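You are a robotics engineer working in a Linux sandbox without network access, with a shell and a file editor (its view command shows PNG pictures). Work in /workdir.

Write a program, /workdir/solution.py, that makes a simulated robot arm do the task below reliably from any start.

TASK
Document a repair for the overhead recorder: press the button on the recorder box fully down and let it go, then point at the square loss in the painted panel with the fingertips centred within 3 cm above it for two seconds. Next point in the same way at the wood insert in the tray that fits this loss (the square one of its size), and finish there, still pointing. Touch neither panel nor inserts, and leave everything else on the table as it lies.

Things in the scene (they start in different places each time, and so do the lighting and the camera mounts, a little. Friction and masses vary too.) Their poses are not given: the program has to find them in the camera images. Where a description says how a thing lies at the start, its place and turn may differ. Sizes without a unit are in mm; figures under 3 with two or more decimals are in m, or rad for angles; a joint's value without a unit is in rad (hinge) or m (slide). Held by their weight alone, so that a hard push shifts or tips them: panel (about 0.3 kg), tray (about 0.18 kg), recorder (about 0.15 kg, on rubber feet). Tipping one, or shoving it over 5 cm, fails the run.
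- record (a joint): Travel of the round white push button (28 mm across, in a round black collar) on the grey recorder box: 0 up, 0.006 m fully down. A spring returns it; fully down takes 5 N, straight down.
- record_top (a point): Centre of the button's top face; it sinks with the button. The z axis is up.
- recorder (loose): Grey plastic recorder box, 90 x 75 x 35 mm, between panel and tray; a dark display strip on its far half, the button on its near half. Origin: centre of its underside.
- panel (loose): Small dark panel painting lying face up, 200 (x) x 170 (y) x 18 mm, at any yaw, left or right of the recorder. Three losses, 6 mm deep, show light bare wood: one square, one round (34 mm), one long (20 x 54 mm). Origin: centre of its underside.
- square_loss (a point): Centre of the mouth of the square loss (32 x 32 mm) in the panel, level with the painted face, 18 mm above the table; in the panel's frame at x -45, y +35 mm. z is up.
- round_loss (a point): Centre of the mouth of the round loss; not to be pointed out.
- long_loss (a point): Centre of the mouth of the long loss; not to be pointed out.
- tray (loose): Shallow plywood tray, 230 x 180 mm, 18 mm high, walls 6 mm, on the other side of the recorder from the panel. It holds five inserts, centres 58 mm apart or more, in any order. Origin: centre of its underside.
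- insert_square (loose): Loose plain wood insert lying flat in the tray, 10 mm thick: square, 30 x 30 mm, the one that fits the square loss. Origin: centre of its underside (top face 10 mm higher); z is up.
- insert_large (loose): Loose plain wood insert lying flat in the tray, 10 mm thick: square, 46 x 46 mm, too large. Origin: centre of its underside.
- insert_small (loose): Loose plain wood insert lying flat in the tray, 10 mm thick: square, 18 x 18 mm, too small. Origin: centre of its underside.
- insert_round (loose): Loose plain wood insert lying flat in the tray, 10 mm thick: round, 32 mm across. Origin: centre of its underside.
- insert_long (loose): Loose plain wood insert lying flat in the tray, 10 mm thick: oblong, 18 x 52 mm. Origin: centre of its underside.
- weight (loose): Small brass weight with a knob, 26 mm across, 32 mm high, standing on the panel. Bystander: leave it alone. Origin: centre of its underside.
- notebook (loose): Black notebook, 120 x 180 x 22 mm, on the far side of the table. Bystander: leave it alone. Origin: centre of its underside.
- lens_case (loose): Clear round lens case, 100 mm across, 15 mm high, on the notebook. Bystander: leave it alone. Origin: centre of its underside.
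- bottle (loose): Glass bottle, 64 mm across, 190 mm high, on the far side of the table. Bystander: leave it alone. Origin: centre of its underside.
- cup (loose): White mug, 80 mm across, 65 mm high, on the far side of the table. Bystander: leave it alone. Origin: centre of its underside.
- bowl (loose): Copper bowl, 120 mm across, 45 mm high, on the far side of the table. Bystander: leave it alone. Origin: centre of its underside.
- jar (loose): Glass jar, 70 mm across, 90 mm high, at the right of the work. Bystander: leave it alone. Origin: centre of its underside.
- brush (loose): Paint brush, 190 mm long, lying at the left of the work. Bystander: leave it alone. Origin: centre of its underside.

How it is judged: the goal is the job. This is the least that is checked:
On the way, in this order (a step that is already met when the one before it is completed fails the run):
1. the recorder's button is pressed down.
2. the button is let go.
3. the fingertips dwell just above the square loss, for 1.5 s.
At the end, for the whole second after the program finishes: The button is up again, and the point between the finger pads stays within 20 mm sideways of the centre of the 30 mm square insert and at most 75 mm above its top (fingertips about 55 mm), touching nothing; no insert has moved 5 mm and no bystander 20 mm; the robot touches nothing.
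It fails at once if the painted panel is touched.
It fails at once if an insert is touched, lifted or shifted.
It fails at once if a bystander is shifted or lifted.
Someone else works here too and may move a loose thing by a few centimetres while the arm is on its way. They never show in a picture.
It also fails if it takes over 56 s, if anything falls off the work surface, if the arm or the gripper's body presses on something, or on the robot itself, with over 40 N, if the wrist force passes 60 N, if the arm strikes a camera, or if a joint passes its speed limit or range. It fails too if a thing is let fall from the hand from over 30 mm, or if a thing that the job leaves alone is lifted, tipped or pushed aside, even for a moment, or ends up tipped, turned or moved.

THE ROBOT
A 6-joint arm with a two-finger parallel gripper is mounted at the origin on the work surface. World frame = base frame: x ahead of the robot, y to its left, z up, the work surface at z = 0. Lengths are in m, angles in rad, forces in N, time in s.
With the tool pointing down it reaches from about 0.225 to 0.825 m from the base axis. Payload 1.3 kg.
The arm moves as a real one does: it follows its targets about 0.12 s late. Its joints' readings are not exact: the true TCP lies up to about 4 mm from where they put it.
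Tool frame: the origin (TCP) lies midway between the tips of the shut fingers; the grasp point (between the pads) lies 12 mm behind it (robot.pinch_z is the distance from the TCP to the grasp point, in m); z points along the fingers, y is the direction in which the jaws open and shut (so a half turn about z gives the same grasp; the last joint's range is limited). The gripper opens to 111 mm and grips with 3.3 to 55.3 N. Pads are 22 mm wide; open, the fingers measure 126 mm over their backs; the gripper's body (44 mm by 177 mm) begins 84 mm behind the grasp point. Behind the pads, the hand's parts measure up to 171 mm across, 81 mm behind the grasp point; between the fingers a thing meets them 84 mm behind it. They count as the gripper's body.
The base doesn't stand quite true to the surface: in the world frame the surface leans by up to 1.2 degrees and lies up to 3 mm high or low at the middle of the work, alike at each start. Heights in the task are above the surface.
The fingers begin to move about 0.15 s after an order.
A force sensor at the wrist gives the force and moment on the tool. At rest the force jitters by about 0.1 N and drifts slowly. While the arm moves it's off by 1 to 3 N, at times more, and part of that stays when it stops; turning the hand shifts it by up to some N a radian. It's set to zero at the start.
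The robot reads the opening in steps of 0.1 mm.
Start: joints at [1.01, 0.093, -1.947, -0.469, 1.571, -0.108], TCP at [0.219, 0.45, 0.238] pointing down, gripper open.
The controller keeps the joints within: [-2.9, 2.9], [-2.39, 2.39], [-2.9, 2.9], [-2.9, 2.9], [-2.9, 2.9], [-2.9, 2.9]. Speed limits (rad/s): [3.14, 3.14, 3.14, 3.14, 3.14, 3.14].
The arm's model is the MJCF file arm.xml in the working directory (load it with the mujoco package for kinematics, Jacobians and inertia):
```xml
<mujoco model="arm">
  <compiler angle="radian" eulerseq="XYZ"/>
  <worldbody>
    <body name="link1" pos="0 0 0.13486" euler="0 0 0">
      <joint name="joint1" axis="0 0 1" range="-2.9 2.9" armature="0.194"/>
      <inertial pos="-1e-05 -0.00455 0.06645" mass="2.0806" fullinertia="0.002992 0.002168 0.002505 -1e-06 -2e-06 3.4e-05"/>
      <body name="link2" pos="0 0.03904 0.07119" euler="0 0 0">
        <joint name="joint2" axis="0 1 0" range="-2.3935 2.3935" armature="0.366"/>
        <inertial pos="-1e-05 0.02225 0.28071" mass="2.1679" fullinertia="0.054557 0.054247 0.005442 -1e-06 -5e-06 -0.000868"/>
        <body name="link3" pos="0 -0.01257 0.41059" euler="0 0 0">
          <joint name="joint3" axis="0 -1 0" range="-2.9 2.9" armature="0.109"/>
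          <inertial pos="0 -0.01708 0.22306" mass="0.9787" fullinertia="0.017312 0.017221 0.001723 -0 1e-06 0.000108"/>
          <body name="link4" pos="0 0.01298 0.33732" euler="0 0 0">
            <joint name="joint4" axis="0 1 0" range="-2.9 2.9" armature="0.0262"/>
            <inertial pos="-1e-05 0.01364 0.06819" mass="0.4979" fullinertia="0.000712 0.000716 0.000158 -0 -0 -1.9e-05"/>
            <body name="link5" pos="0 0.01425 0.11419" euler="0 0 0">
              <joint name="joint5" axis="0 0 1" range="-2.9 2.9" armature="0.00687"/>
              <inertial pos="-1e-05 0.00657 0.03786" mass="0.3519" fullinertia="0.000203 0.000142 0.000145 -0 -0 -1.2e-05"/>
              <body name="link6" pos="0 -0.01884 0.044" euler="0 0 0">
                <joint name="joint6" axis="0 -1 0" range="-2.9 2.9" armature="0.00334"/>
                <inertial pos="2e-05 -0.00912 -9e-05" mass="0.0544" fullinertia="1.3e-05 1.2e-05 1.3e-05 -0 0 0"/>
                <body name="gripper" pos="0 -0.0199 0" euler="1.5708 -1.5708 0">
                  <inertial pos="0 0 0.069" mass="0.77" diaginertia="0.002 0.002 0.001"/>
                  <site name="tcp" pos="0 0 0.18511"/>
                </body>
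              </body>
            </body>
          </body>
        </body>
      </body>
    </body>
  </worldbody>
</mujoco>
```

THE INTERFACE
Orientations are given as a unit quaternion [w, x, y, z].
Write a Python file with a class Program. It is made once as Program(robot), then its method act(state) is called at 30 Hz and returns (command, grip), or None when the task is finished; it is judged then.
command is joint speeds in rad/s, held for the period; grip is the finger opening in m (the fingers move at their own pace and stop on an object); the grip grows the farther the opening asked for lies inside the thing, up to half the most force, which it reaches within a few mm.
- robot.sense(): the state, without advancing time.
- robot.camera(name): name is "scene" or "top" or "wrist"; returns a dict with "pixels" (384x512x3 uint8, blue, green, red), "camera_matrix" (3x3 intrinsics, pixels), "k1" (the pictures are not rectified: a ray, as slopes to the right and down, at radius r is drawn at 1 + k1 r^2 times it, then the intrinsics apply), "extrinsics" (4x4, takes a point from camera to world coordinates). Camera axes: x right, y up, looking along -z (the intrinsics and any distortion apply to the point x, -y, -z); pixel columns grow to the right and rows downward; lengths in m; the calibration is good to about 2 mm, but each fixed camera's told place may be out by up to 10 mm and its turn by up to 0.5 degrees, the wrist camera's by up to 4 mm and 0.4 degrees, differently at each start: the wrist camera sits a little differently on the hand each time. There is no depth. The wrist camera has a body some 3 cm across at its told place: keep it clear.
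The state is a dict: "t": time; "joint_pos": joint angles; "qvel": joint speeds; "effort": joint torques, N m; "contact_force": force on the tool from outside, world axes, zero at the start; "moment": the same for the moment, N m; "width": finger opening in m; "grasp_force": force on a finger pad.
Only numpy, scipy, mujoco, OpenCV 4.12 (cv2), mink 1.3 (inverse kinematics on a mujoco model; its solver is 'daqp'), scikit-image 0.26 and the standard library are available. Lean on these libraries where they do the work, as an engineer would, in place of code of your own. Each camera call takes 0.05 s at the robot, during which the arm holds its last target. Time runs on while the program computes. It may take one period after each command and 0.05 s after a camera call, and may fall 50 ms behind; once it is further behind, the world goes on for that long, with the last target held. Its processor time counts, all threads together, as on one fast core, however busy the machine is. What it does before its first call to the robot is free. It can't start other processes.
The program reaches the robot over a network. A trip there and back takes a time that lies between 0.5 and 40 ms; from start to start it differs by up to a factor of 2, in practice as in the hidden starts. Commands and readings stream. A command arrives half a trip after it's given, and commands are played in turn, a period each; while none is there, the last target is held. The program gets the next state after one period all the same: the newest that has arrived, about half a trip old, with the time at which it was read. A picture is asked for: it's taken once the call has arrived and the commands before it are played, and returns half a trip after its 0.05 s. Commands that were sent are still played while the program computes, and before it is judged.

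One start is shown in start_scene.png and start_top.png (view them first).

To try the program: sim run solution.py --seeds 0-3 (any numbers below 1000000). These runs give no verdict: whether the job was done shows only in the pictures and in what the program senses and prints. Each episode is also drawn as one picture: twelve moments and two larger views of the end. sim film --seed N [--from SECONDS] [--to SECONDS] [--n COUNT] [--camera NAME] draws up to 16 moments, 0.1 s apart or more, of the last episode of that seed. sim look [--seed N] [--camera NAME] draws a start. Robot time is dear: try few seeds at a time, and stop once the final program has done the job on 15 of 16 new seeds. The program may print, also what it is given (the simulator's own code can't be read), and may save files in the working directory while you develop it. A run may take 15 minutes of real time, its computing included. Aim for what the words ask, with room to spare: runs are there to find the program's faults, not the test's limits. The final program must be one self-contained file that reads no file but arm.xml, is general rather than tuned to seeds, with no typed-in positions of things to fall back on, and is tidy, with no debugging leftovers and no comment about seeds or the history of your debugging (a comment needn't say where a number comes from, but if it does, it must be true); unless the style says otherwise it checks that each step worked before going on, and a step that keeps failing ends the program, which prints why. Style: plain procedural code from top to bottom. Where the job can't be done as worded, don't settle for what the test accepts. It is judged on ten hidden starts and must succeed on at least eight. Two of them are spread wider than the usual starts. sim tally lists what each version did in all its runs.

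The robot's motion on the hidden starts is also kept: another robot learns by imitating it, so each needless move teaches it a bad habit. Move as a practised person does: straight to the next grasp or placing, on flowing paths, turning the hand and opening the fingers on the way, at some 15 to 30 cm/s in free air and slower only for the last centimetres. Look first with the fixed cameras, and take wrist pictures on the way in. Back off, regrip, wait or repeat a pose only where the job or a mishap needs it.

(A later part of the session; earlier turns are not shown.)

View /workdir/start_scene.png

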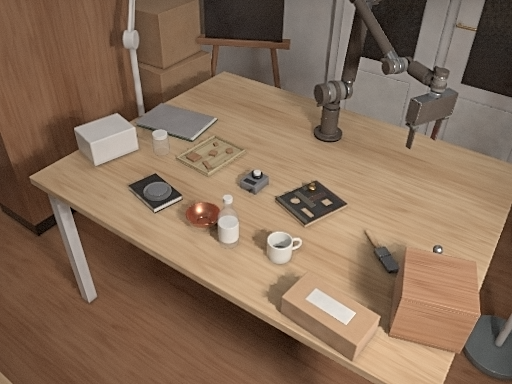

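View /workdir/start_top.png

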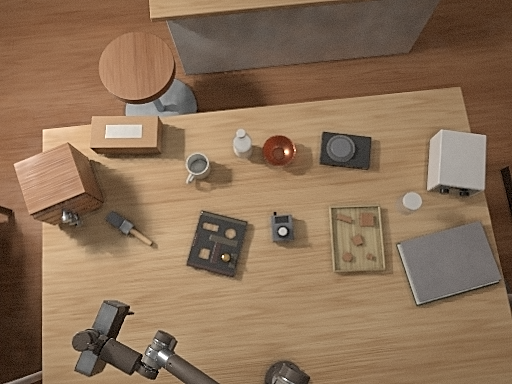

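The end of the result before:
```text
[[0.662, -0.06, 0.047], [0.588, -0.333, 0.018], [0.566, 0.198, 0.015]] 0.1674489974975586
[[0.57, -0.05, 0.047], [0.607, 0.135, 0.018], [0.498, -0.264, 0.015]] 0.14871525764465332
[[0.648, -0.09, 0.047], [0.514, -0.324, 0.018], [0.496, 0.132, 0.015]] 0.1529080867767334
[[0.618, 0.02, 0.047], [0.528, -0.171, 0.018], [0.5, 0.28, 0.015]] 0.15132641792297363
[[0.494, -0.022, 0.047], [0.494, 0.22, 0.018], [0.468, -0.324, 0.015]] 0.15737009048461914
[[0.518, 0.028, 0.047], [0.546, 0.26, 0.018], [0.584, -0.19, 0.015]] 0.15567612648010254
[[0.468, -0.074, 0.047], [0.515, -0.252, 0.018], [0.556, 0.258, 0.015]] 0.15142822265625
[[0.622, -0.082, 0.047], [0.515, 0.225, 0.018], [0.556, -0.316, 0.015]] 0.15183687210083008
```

```bash
cd /workdir; cat dev/v1.py dev/wrap.py > try.py; sim run try.py --seeds 0-2; ls pics | grep -v look
```

```text
seed 0: ran (15.94 s, 0.09 s of it while the program computed)
  peaks (forces smoothed over 0.04 s; joint_speed as a share of its limit): {'wrist_N': 10.51, 'joint_speed': 0.28}
  printed:
    [ 0.57  -0.05   0.047] [0.60718344 0.13517311 0.018     ] [ 0.498 -0.264  0.015]
    dev/run_1799213707623.pkl
seed 1: ran (17.12 s, 0.1 s of it while the program computed)
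  peaks (forces smoothed over 0.04 s; joint_speed as a share of its limit): {'wrist_N': 9.8, 'joint_speed': 0.25}
  printed:
    [ 0.662 -0.06   0.047] [ 0.588408   -0.33345426  0.018     ] [0.566 0.198 0.015]
    dev/run_1799213708507.pkl
seed 2: ran (15.73 s, 0.08 s of it while the program computed)
  peaks (forces smoothed over 0.04 s; joint_speed as a share of its limit): {'wrist_N': 11.2, 'joint_speed': 0.29}
  printed:
    [0.518 0.028 0.047] [0.54647114 0.26018911 0.018     ] [ 0.584 -0.19   0.015]
    dev/run_1799213709344.pkl
seed 0 drawn, picture: /workdir/pics/film_11_0.png
seed 1 drawn, picture: /workdir/pics/film_11_1.png
seed 2 drawn, picture: /workdir/pics/film_11_2.png
3 run
film_11_0.png
film_11_1.png
film_11_2.png
```

```bash
cd /workdir; cat > dev/an.py <<'E'
import pickle,glob,sys,cv2,mujoco,numpy as np
np.set_printoptions(precision=4,suppress=True,linewidth=200)
m=mujoco.MjModel.from_xml_path('arm.xml');d=mujoco.MjData(m)
def fk(q):
    d.qpos[:]=q;mujoco.mj_kinematics(m,d);T=np.eye(4);T[:3,:3]=d.site_xmat[0].reshape(3,3);T[:3,3]=d.site_xpos[0];return T
def runs(): return [pickle.load(open(f,'rb')) for f in sorted(glob.glob('dev/run_*.pkl'))]
def sheet(ims,n):
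    ims=list(ims)+[ims[0]*0]*(-len(ims)%n);return np.vstack([np.hstack(ims[i:i+n]) for i in range(0,len(ims),n)])
E
cat > dev/a1.py <<'E'
from an import *
Rs=runs()
for k in (0,2): cv2.imwrite(f'dev/m{k}.png',sheet([c['pixels'] for n,i,c in Rs[k]['pics'] if n=='wrist'],4))
R=Rs[0];q=R['states'][0]['joint_pos'].copy();pi=[i for n,i,c in R['pics']]
last=None
for i,(s,c) in enumerate(zip(R['states'],R['cmds'])):
    if c is None: break
    q+=c[0]/30;p=fk(s['joint_pos'])[:3,3]
    if i<260 and (i%2==0 or i+1 in pi or i in pi): print(i,'%.3f'%s['t'],'P' if i+1 in pi else ' ',fk(q)[:3,3],p,'%.3f'%(np.linalg.norm(p-last[0])/max(s['t']-last[1],1e-3) if last else 0),s['contact_force'].round(1),round(s['width'],4))
    last=p,s['t']
print(q-s['joint_pos'])
E
python dev/a1.py; python -c "import matplotlib"
```

View /workdir/dev/m0.png

View /workdir/dev/m2.png

View /workdir/pics/film_11_1.png

```text
0 0.000 P [0.2135 0.4473 0.2285] [0.2135 0.4474 0.2284] 0.000 [0. 0. 0.] 0.1111
1 0.275   [0.2137 0.447  0.2285] [0.2132 0.4471 0.2278] 0.003 [-0.1 -0.6 -1.4] 0.1111
2 0.308   [0.2143 0.4463 0.2284] [0.2139 0.4485 0.2292] 0.064 [-0.4  1.5  1.1] 0.1111
4 0.375   [0.2165 0.4432 0.2284] [0.2148 0.4479 0.2288] 0.032 [-0.8  0.2  0.2] 0.1111
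6 0.442   [0.2207 0.4374 0.2282] [0.2147 0.4473 0.2288] 0.016 [-1.   0.1 -0.7] 0.1077
8 0.508   [0.2271 0.4284 0.2278] [0.2178 0.4453 0.2315] 0.082 [-0.9  1.  -0.5] 0.0989
10 0.575   [0.2356 0.4167 0.2273] [0.2225 0.4402 0.2334] 0.120 [-1.8  1.6 -1.4] 0.0887
12 0.642   [0.2455 0.4029 0.2267] [0.2293 0.4317 0.2345] 0.177 [-0.8  2.  -0. ] 0.0783
14 0.708   [0.2561 0.3882 0.2258] [0.2377 0.4207 0.2348] 0.218 [-2.  -0.1  0.3] 0.0677
16 0.775   [0.2667 0.3734 0.2249] [0.2473 0.4075 0.2343] 0.254 [-1.8  0.5  0.9] 0.057
18 0.842   [0.2774 0.3586 0.2239] [0.2578 0.3931 0.2336] 0.269 [-0.1 -0.8 -0.3] 0.0465
20 0.908   [0.288  0.3438 0.2228] [0.2685 0.3784 0.2328] 0.275 [ 0.  -0.8 -1.8] 0.0359
22 0.975   [0.2987 0.329  0.2216] [0.2792 0.3635 0.2318] 0.276 [-1.4 -0.8 -1.2] 0.0253
24 1.042   [0.3093 0.3142 0.2202] [0.2899 0.3486 0.2307] 0.276 [1.1 0.8 0.3] 0.0147
26 1.108   [0.32   0.2995 0.2188] [0.3006 0.3336 0.2295] 0.276 [ 0.9  0.4 -0.5] 0.0048
28 1.175   [0.3306 0.2847 0.2173] [0.3113 0.3187 0.2282] 0.276 [ 0.9 -1.2 -0.3] 0.0012
30 1.242   [0.3412 0.2699 0.2157] [0.3219 0.3038 0.2268] 0.275 [-0.2  0.7 -0.7] 0.0004
32 1.308   [0.3518 0.2552 0.2139] [0.3326 0.2888 0.2253] 0.276 [-1.4  0.3 -1.2] 0.0004
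34 1.375   [0.3624 0.2404 0.212 ] [0.3432 0.2739 0.2237] 0.276 [ 0.9  1.5 -1.8] 0.0004
36 1.442   [0.373  0.2257 0.21  ] [0.3537 0.2589 0.2222] 0.276 [ 1.2 -2.1 -1.1] 0.0004
38 1.508   [0.3836 0.211  0.2078] [0.3643 0.244  0.2218] 0.274 [ 2.3  0.2 -1.3] 0.0004
40 1.575   [0.3942 0.1962 0.2055] [0.3752 0.2293 0.2216] 0.273 [ 0.6  0.  -0.3] 0.0004
42 1.642   [0.4047 0.1816 0.2031] [0.3857 0.2143 0.2198] 0.275 [ 1.9 -0.6  2. ] 0.0004
44 1.708   [0.4153 0.1669 0.2004] [0.3959 0.1993 0.2173] 0.276 [ 2.5 -0.2 -0.5] 0.0004
46 1.775   [0.4258 0.1522 0.1976] [0.4053 0.1841 0.2137] 0.274 [ 1.   0.7 -1.1] 0.0004
47 1.808 P [0.431  0.1449 0.1961] [0.4098 0.1765 0.2116] 0.273 [ 1.1 -0.  -1.4] 0.0004
48 1.892   [0.4363 0.1376 0.1945] [0.4202 0.1577 0.2064] 0.265 [ 3.6 -0.9 -0.8] 0.0004
50 1.958   [0.4468 0.123  0.1913] [0.4286 0.1422 0.2048] 0.279 [ 3.7 -5.7 -0.5] 0.0004
52 2.025   [0.4572 0.1085 0.1877] [0.4361 0.1353 0.2026] 0.206 [ 3.  -1.  -0.9] 0.0004
54 2.092   [0.4676 0.094  0.1839] [0.4446 0.1258 0.1995] 0.171 [ 1.   2.5 -0.4] 0.0004
56 2.158   [0.478  0.0795 0.1798] [0.4555 0.107  0.1963] 0.312 [ 0.5 -2.1 -1.1] 0.0004
58 2.225   [0.4883 0.0652 0.1753] [0.466  0.0931 0.1927] 0.266 [ 1.  -2.   0.2] 0.0004
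60 2.292   [0.4985 0.0509 0.1703] [0.4762 0.0793 0.1887] 0.261 [ 3.1 -0.8  0.2] 0.0004
61 2.325 P [0.5036 0.0438 0.1677] [0.4813 0.0728 0.1866] 0.257 [ 2.2 -0.1  0.5] 0.0004
62 2.417   [0.5087 0.0368 0.1649] [0.4934 0.0536 0.1808] 0.256 [ 3.1 -1.4 -1.1] 0.0004
64 2.483   [0.5187 0.0228 0.1588] [0.5006 0.0398 0.1786] 0.233 [ 1.2 -5.  -0.4] 0.0004
66 2.550   [0.5286 0.0091 0.152 ] [0.5096 0.0336 0.1751] 0.240 [ 1.9 -2.  -0. ] 0.0004
68 2.617   [ 0.538  -0.0041  0.1445] [0.5188 0.0267 0.1694] 0.193 [ 2.1  1.8 -0.7] 0.0004
70 2.683   [ 0.5467 -0.0161  0.1362] [0.5282 0.008  0.1629] 0.314 [ 1.9 -2.5 -1.4] 0.0004
72 2.750 P [ 0.5543 -0.0267  0.1273] [ 0.5378 -0.0061  0.1558] 0.275 [ 3.4 -0.7 -2. ] 0.0004
73 2.833   [ 0.5576 -0.0312  0.1227] [ 0.5469 -0.0234  0.1461] 0.262 [ 3.7 -2.1 -1.2] 0.0004
74 2.867   [ 0.5605 -0.0353  0.118 ] [ 0.5487 -0.0287  0.1433] 0.188 [ 1.2 -5.8 -0.6] 0.0004
76 2.933   [ 0.5651 -0.0418  0.1087] [ 0.5561 -0.0302  0.1381] 0.146 [ 2.9 -0.6  0.4] 0.0004
78 3.000   [ 0.5682 -0.046   0.1   ] [ 0.5616 -0.0358  0.13  ] 0.171 [ 1.6 -3.9  0.4] 0.0004
80 3.067 P [ 0.57   -0.0485  0.0926] [ 0.566  -0.0423  0.1208] 0.214 [ 2.5 -1.7 -0.2] 0.0004
81 3.150   [ 0.5705 -0.0492  0.0894] [ 0.5691 -0.0506  0.1104] 0.163 [ 3.  -2.5 -1.8] 0.0004
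82 3.183   [ 0.5708 -0.0496  0.0867] [ 0.57   -0.0526  0.1078] 0.105 [ 1.9 -2.1 -1.6] 0.0004
84 3.250   [ 0.5711 -0.0501  0.0826] [ 0.573  -0.0578  0.1042] 0.077 [ 2.7 -3.3  0.5] 0.0004
86 3.317   [ 0.5712 -0.0502  0.0802] [ 0.5751 -0.0547  0.099 ] 0.085 [ 3.2 -4.1 -0.8] 0.0004
88 3.383   [ 0.5713 -0.0502  0.0789] [ 0.5762 -0.0543  0.0947] 0.060 [ 2.2 -2.8 -1.3] 0.0004
90 3.450   [ 0.5713 -0.0502  0.0785] [ 0.5777 -0.0523  0.0925] 0.048 [ 2.2 -2.6  0. ] 0.0004
92 3.517   [ 0.5713 -0.0502  0.0785] [ 0.5783 -0.0513  0.0909] 0.021 [ 2.4 -2.3 -1. ] 0.0004
94 3.583   [ 0.5713 -0.0502  0.0785] [ 0.5788 -0.0508  0.0904] 0.009 [ 2.4 -2.2 -0.5] 0.0004
96 3.650   [ 0.5713 -0.0502  0.0785] [ 0.5787 -0.0524  0.0902] 0.020 [ 2.1 -2.7 -0.8] 0.0004
98 3.717   [ 0.5713 -0.0502  0.0785] [ 0.5787 -0.0532  0.09  ] 0.010 [ 2.2 -2.5 -0.6] 0.0004
100 3.783   [ 0.5713 -0.0502  0.0785] [ 0.5787 -0.0537  0.09  ] 0.008 [ 2.3 -2.7 -0.3] 0.0004
102 3.850   [ 0.5713 -0.0502  0.0785] [ 0.5786 -0.0544  0.09  ] 0.008 [ 2.5 -2.6 -0.4] 0.0004
104 3.917   [ 0.5713 -0.0502  0.0785] [ 0.5785 -0.0548  0.0899] 0.006 [ 2.4 -2.5 -0.8] 0.0004
106 3.983   [ 0.5713 -0.0502  0.0785] [ 0.5785 -0.055   0.0899] 0.004 [ 2.2 -2.5 -0.4] 0.0004
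108 4.050   [ 0.5713 -0.0502  0.0785] [ 0.5785 -0.0552  0.0899] 0.002 [ 2.3 -2.6 -0.5] 0.0004
110 4.117   [ 0.5713 -0.0502  0.0785] [ 0.5784 -0.0553  0.0898] 0.001 [ 2.3 -2.6 -0.5] 0.0004
111 4.150 P [ 0.5713 -0.0502  0.078 ] [ 0.5784 -0.0553  0.0898] 0.001 [ 2.1 -2.4 -0.4] 0.0004
112 4.233   [ 0.5713 -0.0502  0.0775] [ 0.5784 -0.0554  0.0898] 0.001 [ 2.4 -2.5 -0.5] 0.0004
114 4.300   [ 0.5713 -0.0502  0.0765] [ 0.5784 -0.0554  0.0896] 0.005 [ 2.4 -2.5 -0.1] 0.0004
116 4.367   [ 0.5713 -0.0502  0.0755] [ 0.578  -0.0553  0.0886] 0.020 [ 1.9 -2.3 -0.8] 0.0004
118 4.433   [ 0.5713 -0.0502  0.0745] [ 0.5777 -0.0553  0.0873] 0.017 [ 2.  -2.4 -0.6] 0.0004
120 4.500   [ 0.5713 -0.0502  0.0735] [ 0.5777 -0.0553  0.0863] 0.016 [ 2.5 -2.5 -0.6] 0.0004
122 4.567   [ 0.5713 -0.0502  0.0725] [ 0.5776 -0.0553  0.0852] 0.016 [ 2.6 -2.5 -0.6] 0.0004
124 4.633   [ 0.5713 -0.0502  0.0715] [ 0.5776 -0.0552  0.0842] 0.016 [ 2.6 -2.4 -0.5] 0.0004
126 4.700   [ 0.5713 -0.0502  0.0705] [ 0.5776 -0.0552  0.0832] 0.015 [ 2.1 -2.8 -0.3] 0.0004
128 4.767   [ 0.5713 -0.0502  0.0695] [ 0.5775 -0.0553  0.0822] 0.015 [ 2.  -3.  -0.4] 0.0004
130 4.833   [ 0.5713 -0.0502  0.0685] [ 0.5776 -0.0553  0.0812] 0.015 [ 2.3 -2.7 -0.6] 0.0004
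132 4.900   [ 0.5713 -0.0502  0.0675] [ 0.5776 -0.0553  0.0801] 0.015 [ 2.5 -2.7 -0.3] 0.0004
134 4.967   [ 0.5713 -0.0502  0.0665] [ 0.5776 -0.0553  0.0791] 0.015 [ 2.5 -2.5 -0.2] 0.0004
136 5.033   [ 0.5713 -0.0502  0.0655] [ 0.5776 -0.0553  0.0781] 0.015 [ 2.4 -2.7 -0.7] 0.0004
138 5.100   [ 0.5713 -0.0502  0.0645] [ 0.5776 -0.0553  0.0771] 0.015 [ 2.  -2.5 -0.8] 0.0004
140 5.167   [ 0.5713 -0.0502  0.0635] [ 0.5776 -0.0553  0.0761] 0.015 [ 2.  -3.3 -0.8] 0.0004
142 5.233   [ 0.5713 -0.0502  0.0625] [ 0.5776 -0.0553  0.0751] 0.015 [ 2.4 -3.  -0.3] 0.0004
144 5.300   [ 0.5713 -0.0502  0.0615] [ 0.5776 -0.0553  0.0741] 0.015 [ 2.6 -2.7 -0.6] 0.0004
146 5.367   [ 0.5713 -0.0502  0.0605] [ 0.5777 -0.0553  0.0731] 0.015 [ 2.4 -2.5 -0.3] 0.0004
148 5.433   [ 0.5713 -0.0502  0.0595] [ 0.5777 -0.0553  0.0721] 0.015 [ 2.3 -2.5 -0.5] 0.0004
150 5.500   [ 0.5713 -0.0502  0.0585] [ 0.5777 -0.0553  0.0711] 0.015 [ 2.  -2.8 -0.5] 0.0004
152 5.567   [ 0.5713 -0.0502  0.0575] [ 0.5777 -0.0553  0.0701] 0.015 [ 2.1 -2.9 -0.2] 0.0004
154 5.633   [ 0.5713 -0.0502  0.0565] [ 0.5777 -0.0553  0.0691] 0.015 [ 2.  -2.4 -0.4] 0.0004
156 5.700   [ 0.5713 -0.0502  0.0555] [ 0.5777 -0.0553  0.0681] 0.015 [ 2.2 -2.6 -0.2] 0.0004
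158 5.767   [ 0.5713 -0.0502  0.0545] [ 0.5778 -0.0553  0.0671] 0.015 [ 2.7 -2.8 -0.4] 0.0004
160 5.833   [ 0.5713 -0.0502  0.0535] [ 0.5778 -0.0553  0.0661] 0.015 [ 2.5 -2.8 -0.6] 0.0004
162 5.900   [ 0.5713 -0.0502  0.0525] [ 0.5778 -0.0553  0.0651] 0.015 [ 2.4 -3.  -0.1] 0.0004
164 5.967   [ 0.5713 -0.0502  0.0515] [ 0.5778 -0.0553  0.064 ] 0.015 [ 2.8 -2.7  0.1] 0.0004
166 6.033   [ 0.5713 -0.0502  0.0505] [ 0.5778 -0.0553  0.063 ] 0.015 [ 2.5 -2.5 -0.3] 0.0004
168 6.100   [ 0.5713 -0.0502  0.0495] [ 0.5778 -0.0554  0.062 ] 0.015 [ 2.5 -2.2 -0.2] 0.0004
170 6.167   [ 0.5713 -0.0502  0.0485] [ 0.5779 -0.0554  0.061 ] 0.015 [ 2.  -2.6 -0.2] 0.0004
172 6.233   [ 0.5713 -0.0502  0.0475] [ 0.5779 -0.0554  0.06  ] 0.015 [ 2.  -2.8 -0.3] 0.0004
174 6.300   [ 0.5713 -0.0502  0.0465] [ 0.5779 -0.0554  0.059 ] 0.015 [ 2.  -2.9 -0.4] 0.0004
176 6.367   [ 0.5713 -0.0502  0.0455] [ 0.5779 -0.0554  0.0581] 0.014 [ 1.7 -2.6  0.7] 0.0004
178 6.433   [ 0.5713 -0.0502  0.0445] [ 0.5781 -0.0554  0.0574] 0.012 [ 0.9 -2.4  1.3] 0.0004
180 6.500   [ 0.5713 -0.0502  0.0435] [ 0.5781 -0.0554  0.0565] 0.014 [ 0.5 -2.3  1.8] 0.0004
182 6.567   [ 0.5713 -0.0502  0.0425] [ 0.5782 -0.0554  0.0555] 0.014 [ 0.3 -2.8  2.2] 0.0004
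184 6.633   [ 0.5713 -0.0502  0.0421] [ 0.5784 -0.0554  0.0548] 0.012 [ 0.4 -2.2  3. ] 0.0004
186 6.700   [ 0.5713 -0.0502  0.0417] [ 0.5784 -0.0554  0.0539] 0.012 [ 0.8 -2.2  3.6] 0.0004
188 6.767   [ 0.5713 -0.0502  0.0413] [ 0.5784 -0.0554  0.0533] 0.008 [ 0.1 -2.3  3.6] 0.0004
190 6.833   [ 0.5713 -0.0502  0.0409] [ 0.5784 -0.0554  0.0528] 0.007 [-0.1 -2.1  4.2] 0.0004
192 6.900   [ 0.5713 -0.0502  0.0405] [ 0.5784 -0.0554  0.0523] 0.007 [-0.4 -2.2  4.7] 0.0004
194 6.967   [ 0.5713 -0.0502  0.0401] [ 0.5784 -0.0554  0.0519] 0.005 [-1.1 -2.   5.9] 0.0004
196 7.033   [ 0.5713 -0.0502  0.0396] [ 0.5788 -0.0554  0.0519] 0.006 [-0.6 -2.3  6.5] 0.0004
198 7.100   [ 0.5713 -0.0502  0.0392] [ 0.579  -0.0555  0.0519] 0.006 [-1.  -1.7  7.3] 0.0004
200 7.167   [ 0.5713 -0.0502  0.0388] [ 0.5793 -0.0555  0.0519] 0.005 [-1.4 -1.6  8.3] 0.0004
202 7.233   [ 0.5713 -0.0502  0.0386] [ 0.5795 -0.0556  0.0519] 0.004 [-1.7 -1.5  8.6] 0.0004
204 7.300   [ 0.5713 -0.0502  0.0386] [ 0.5798 -0.0556  0.0518] 0.003 [-2.  -1.7  9.3] 0.0004
206 7.367   [ 0.5713 -0.0502  0.0386] [ 0.5799 -0.0556  0.0518] 0.001 [-2.1 -1.6  9.5] 0.0004
208 7.433   [ 0.5713 -0.0502  0.0386] [ 0.5799 -0.0556  0.0518] 0.000 [-2.  -1.7  9.6] 0.0004
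210 7.500   [ 0.5713 -0.0502  0.0386] [ 0.58   -0.0556  0.0518] 0.000 [-2.  -1.9  9.6] 0.0004
212 7.567   [ 0.5713 -0.0502  0.0386] [ 0.58   -0.0556  0.0518] 0.000 [-2.  -1.8  9.6] 0.0004
214 7.633   [ 0.5713 -0.0502  0.0386] [ 0.58   -0.0556  0.0518] 0.000 [-2.  -1.8  9.6] 0.0004
216 7.700   [ 0.5713 -0.0502  0.0386] [ 0.58   -0.0556  0.0518] 0.000 [-2.1 -1.8  9.6] 0.0004
217 7.733 P [ 0.5713 -0.0502  0.0387] [ 0.58   -0.0556  0.0518] 0.000 [-2.  -1.7  9.7] 0.0004
218 7.817   [ 0.5713 -0.0502  0.0391] [ 0.58   -0.0556  0.0518] 0.000 [-2.  -1.6  9.6] 0.0004
220 7.883   [ 0.5713 -0.0502  0.0415] [ 0.58   -0.0556  0.0518] 0.000 [-2.1 -2.   9.6] 0.0004
222 7.950   [ 0.5714 -0.0499  0.0469] [ 0.58   -0.0556  0.0518] 0.000 [-1.9 -1.7  9.5] 0.0004
224 8.017   [ 0.5716 -0.0489  0.0559] [ 0.5798 -0.0556  0.0519] 0.005 [ 2.3 -2.8  6.6] 0.0004
226 8.083   [ 0.5721 -0.0462  0.0684] [ 0.5776 -0.0554  0.0532] 0.058 [ 4.6 -2.3  3.1] 0.0004
228 8.150   [ 0.5731 -0.0409  0.0832] [ 0.5745 -0.0551  0.0579] 0.097 [ 2.4 -3.5 -0. ] 0.0004
230 8.217   [ 0.5748 -0.0324  0.0985] [ 0.5716 -0.0543  0.0657] 0.137 [ 1.1 -2.  -1.3] 0.0004
232 8.283   [ 0.577  -0.0213  0.1127] [ 0.5721 -0.0541  0.079 ] 0.219 [ 3.1 -3.2 -1.7] 0.0004
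234 8.350   [ 0.5796 -0.0081  0.1248] [ 0.5749 -0.0463  0.0945] 0.310 [ 0.9 -4.7  0.9] 0.0004
236 8.417   [0.5826 0.0069 0.1346] [ 0.5776 -0.0345  0.1087] 0.276 [ 1.6 -2.9  0.6] 0.0004
237 8.450 P [0.5842 0.0149 0.1386] [ 0.579  -0.0287  0.1152] 0.266 [ 0.4 -3.2  0.3] 0.0004
238 8.533   [0.5858 0.0232 0.1419] [ 0.5829 -0.0135  0.1291] 0.250 [ 2.4 -1.7 -0.2] 0.0004
240 8.600   [0.5893 0.0404 0.1464] [0.5844 0.0005 0.1348] 0.226 [ 2.5 -3.3 -1.2] 0.0004
242 8.667   [0.5928 0.0582 0.1475] [0.5865 0.015  0.1396] 0.230 [ 2.2 -3.4 -1.9] 0.0004
244 8.733 P [0.5964 0.0757 0.145 ] [0.5904 0.0281 0.1447] 0.223 [ 3.8 -2.2  0.6] 0.0004
245 8.817   [0.5981 0.0842 0.1422] [0.5951 0.0468 0.1509] 0.243 [ 2.8 -1.8 -1.3] 0.0004
246 8.850   [0.5997 0.0923 0.1384] [0.5965 0.0547 0.1525] 0.246 [ 0.5 -1.5 -1.1] 0.0004
248 8.917   [0.6025 0.1064 0.128 ] [0.5996 0.0691 0.152 ] 0.186 [ 1.6 -2.   1.6] 0.0004
250 8.983   [0.6047 0.1172 0.1153] [0.6023 0.0801 0.1462] 0.206 [ 1.8 -2.8  1.4] 0.0004
251 9.017 P [0.6056 0.1214 0.1085] [0.6038 0.0871 0.1419] 0.250 [ 2.  -2.3  1. ] 0.0004
252 9.100   [0.6063 0.1247 0.1017] [0.6051 0.1066 0.1288] 0.283 [ 1.2  0.6 -1.4] 0.0004
254 9.167   [0.6073 0.1296 0.0885] [0.6074 0.1128 0.1217] 0.135 [ 2.3 -1.6 -0.5] 0.0004
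256 9.233   [0.6078 0.1325 0.0767] [0.6117 0.1152 0.1135] 0.160 [ 2.2 -1.7  0.1] 0.0004
258 9.300 P [0.6082 0.134  0.0667] [0.6131 0.121  0.1011] 0.213 [ 1.7 -2.4 -2. ] 0.0004
259 9.392   [0.6083 0.1345 0.0625] [0.6153 0.1288 0.0886] 0.163 [ 1.1 -1.1 -0.5] 0.0004
[ 0.0045  0.0112 -0.0067  0.0097  0.0048  0.    ]
Traceback (most recent call last):
  File "<string>", line 1, in <module>
    import matplotlib
ModuleNotFoundError: No module named 'matplotlib'
```

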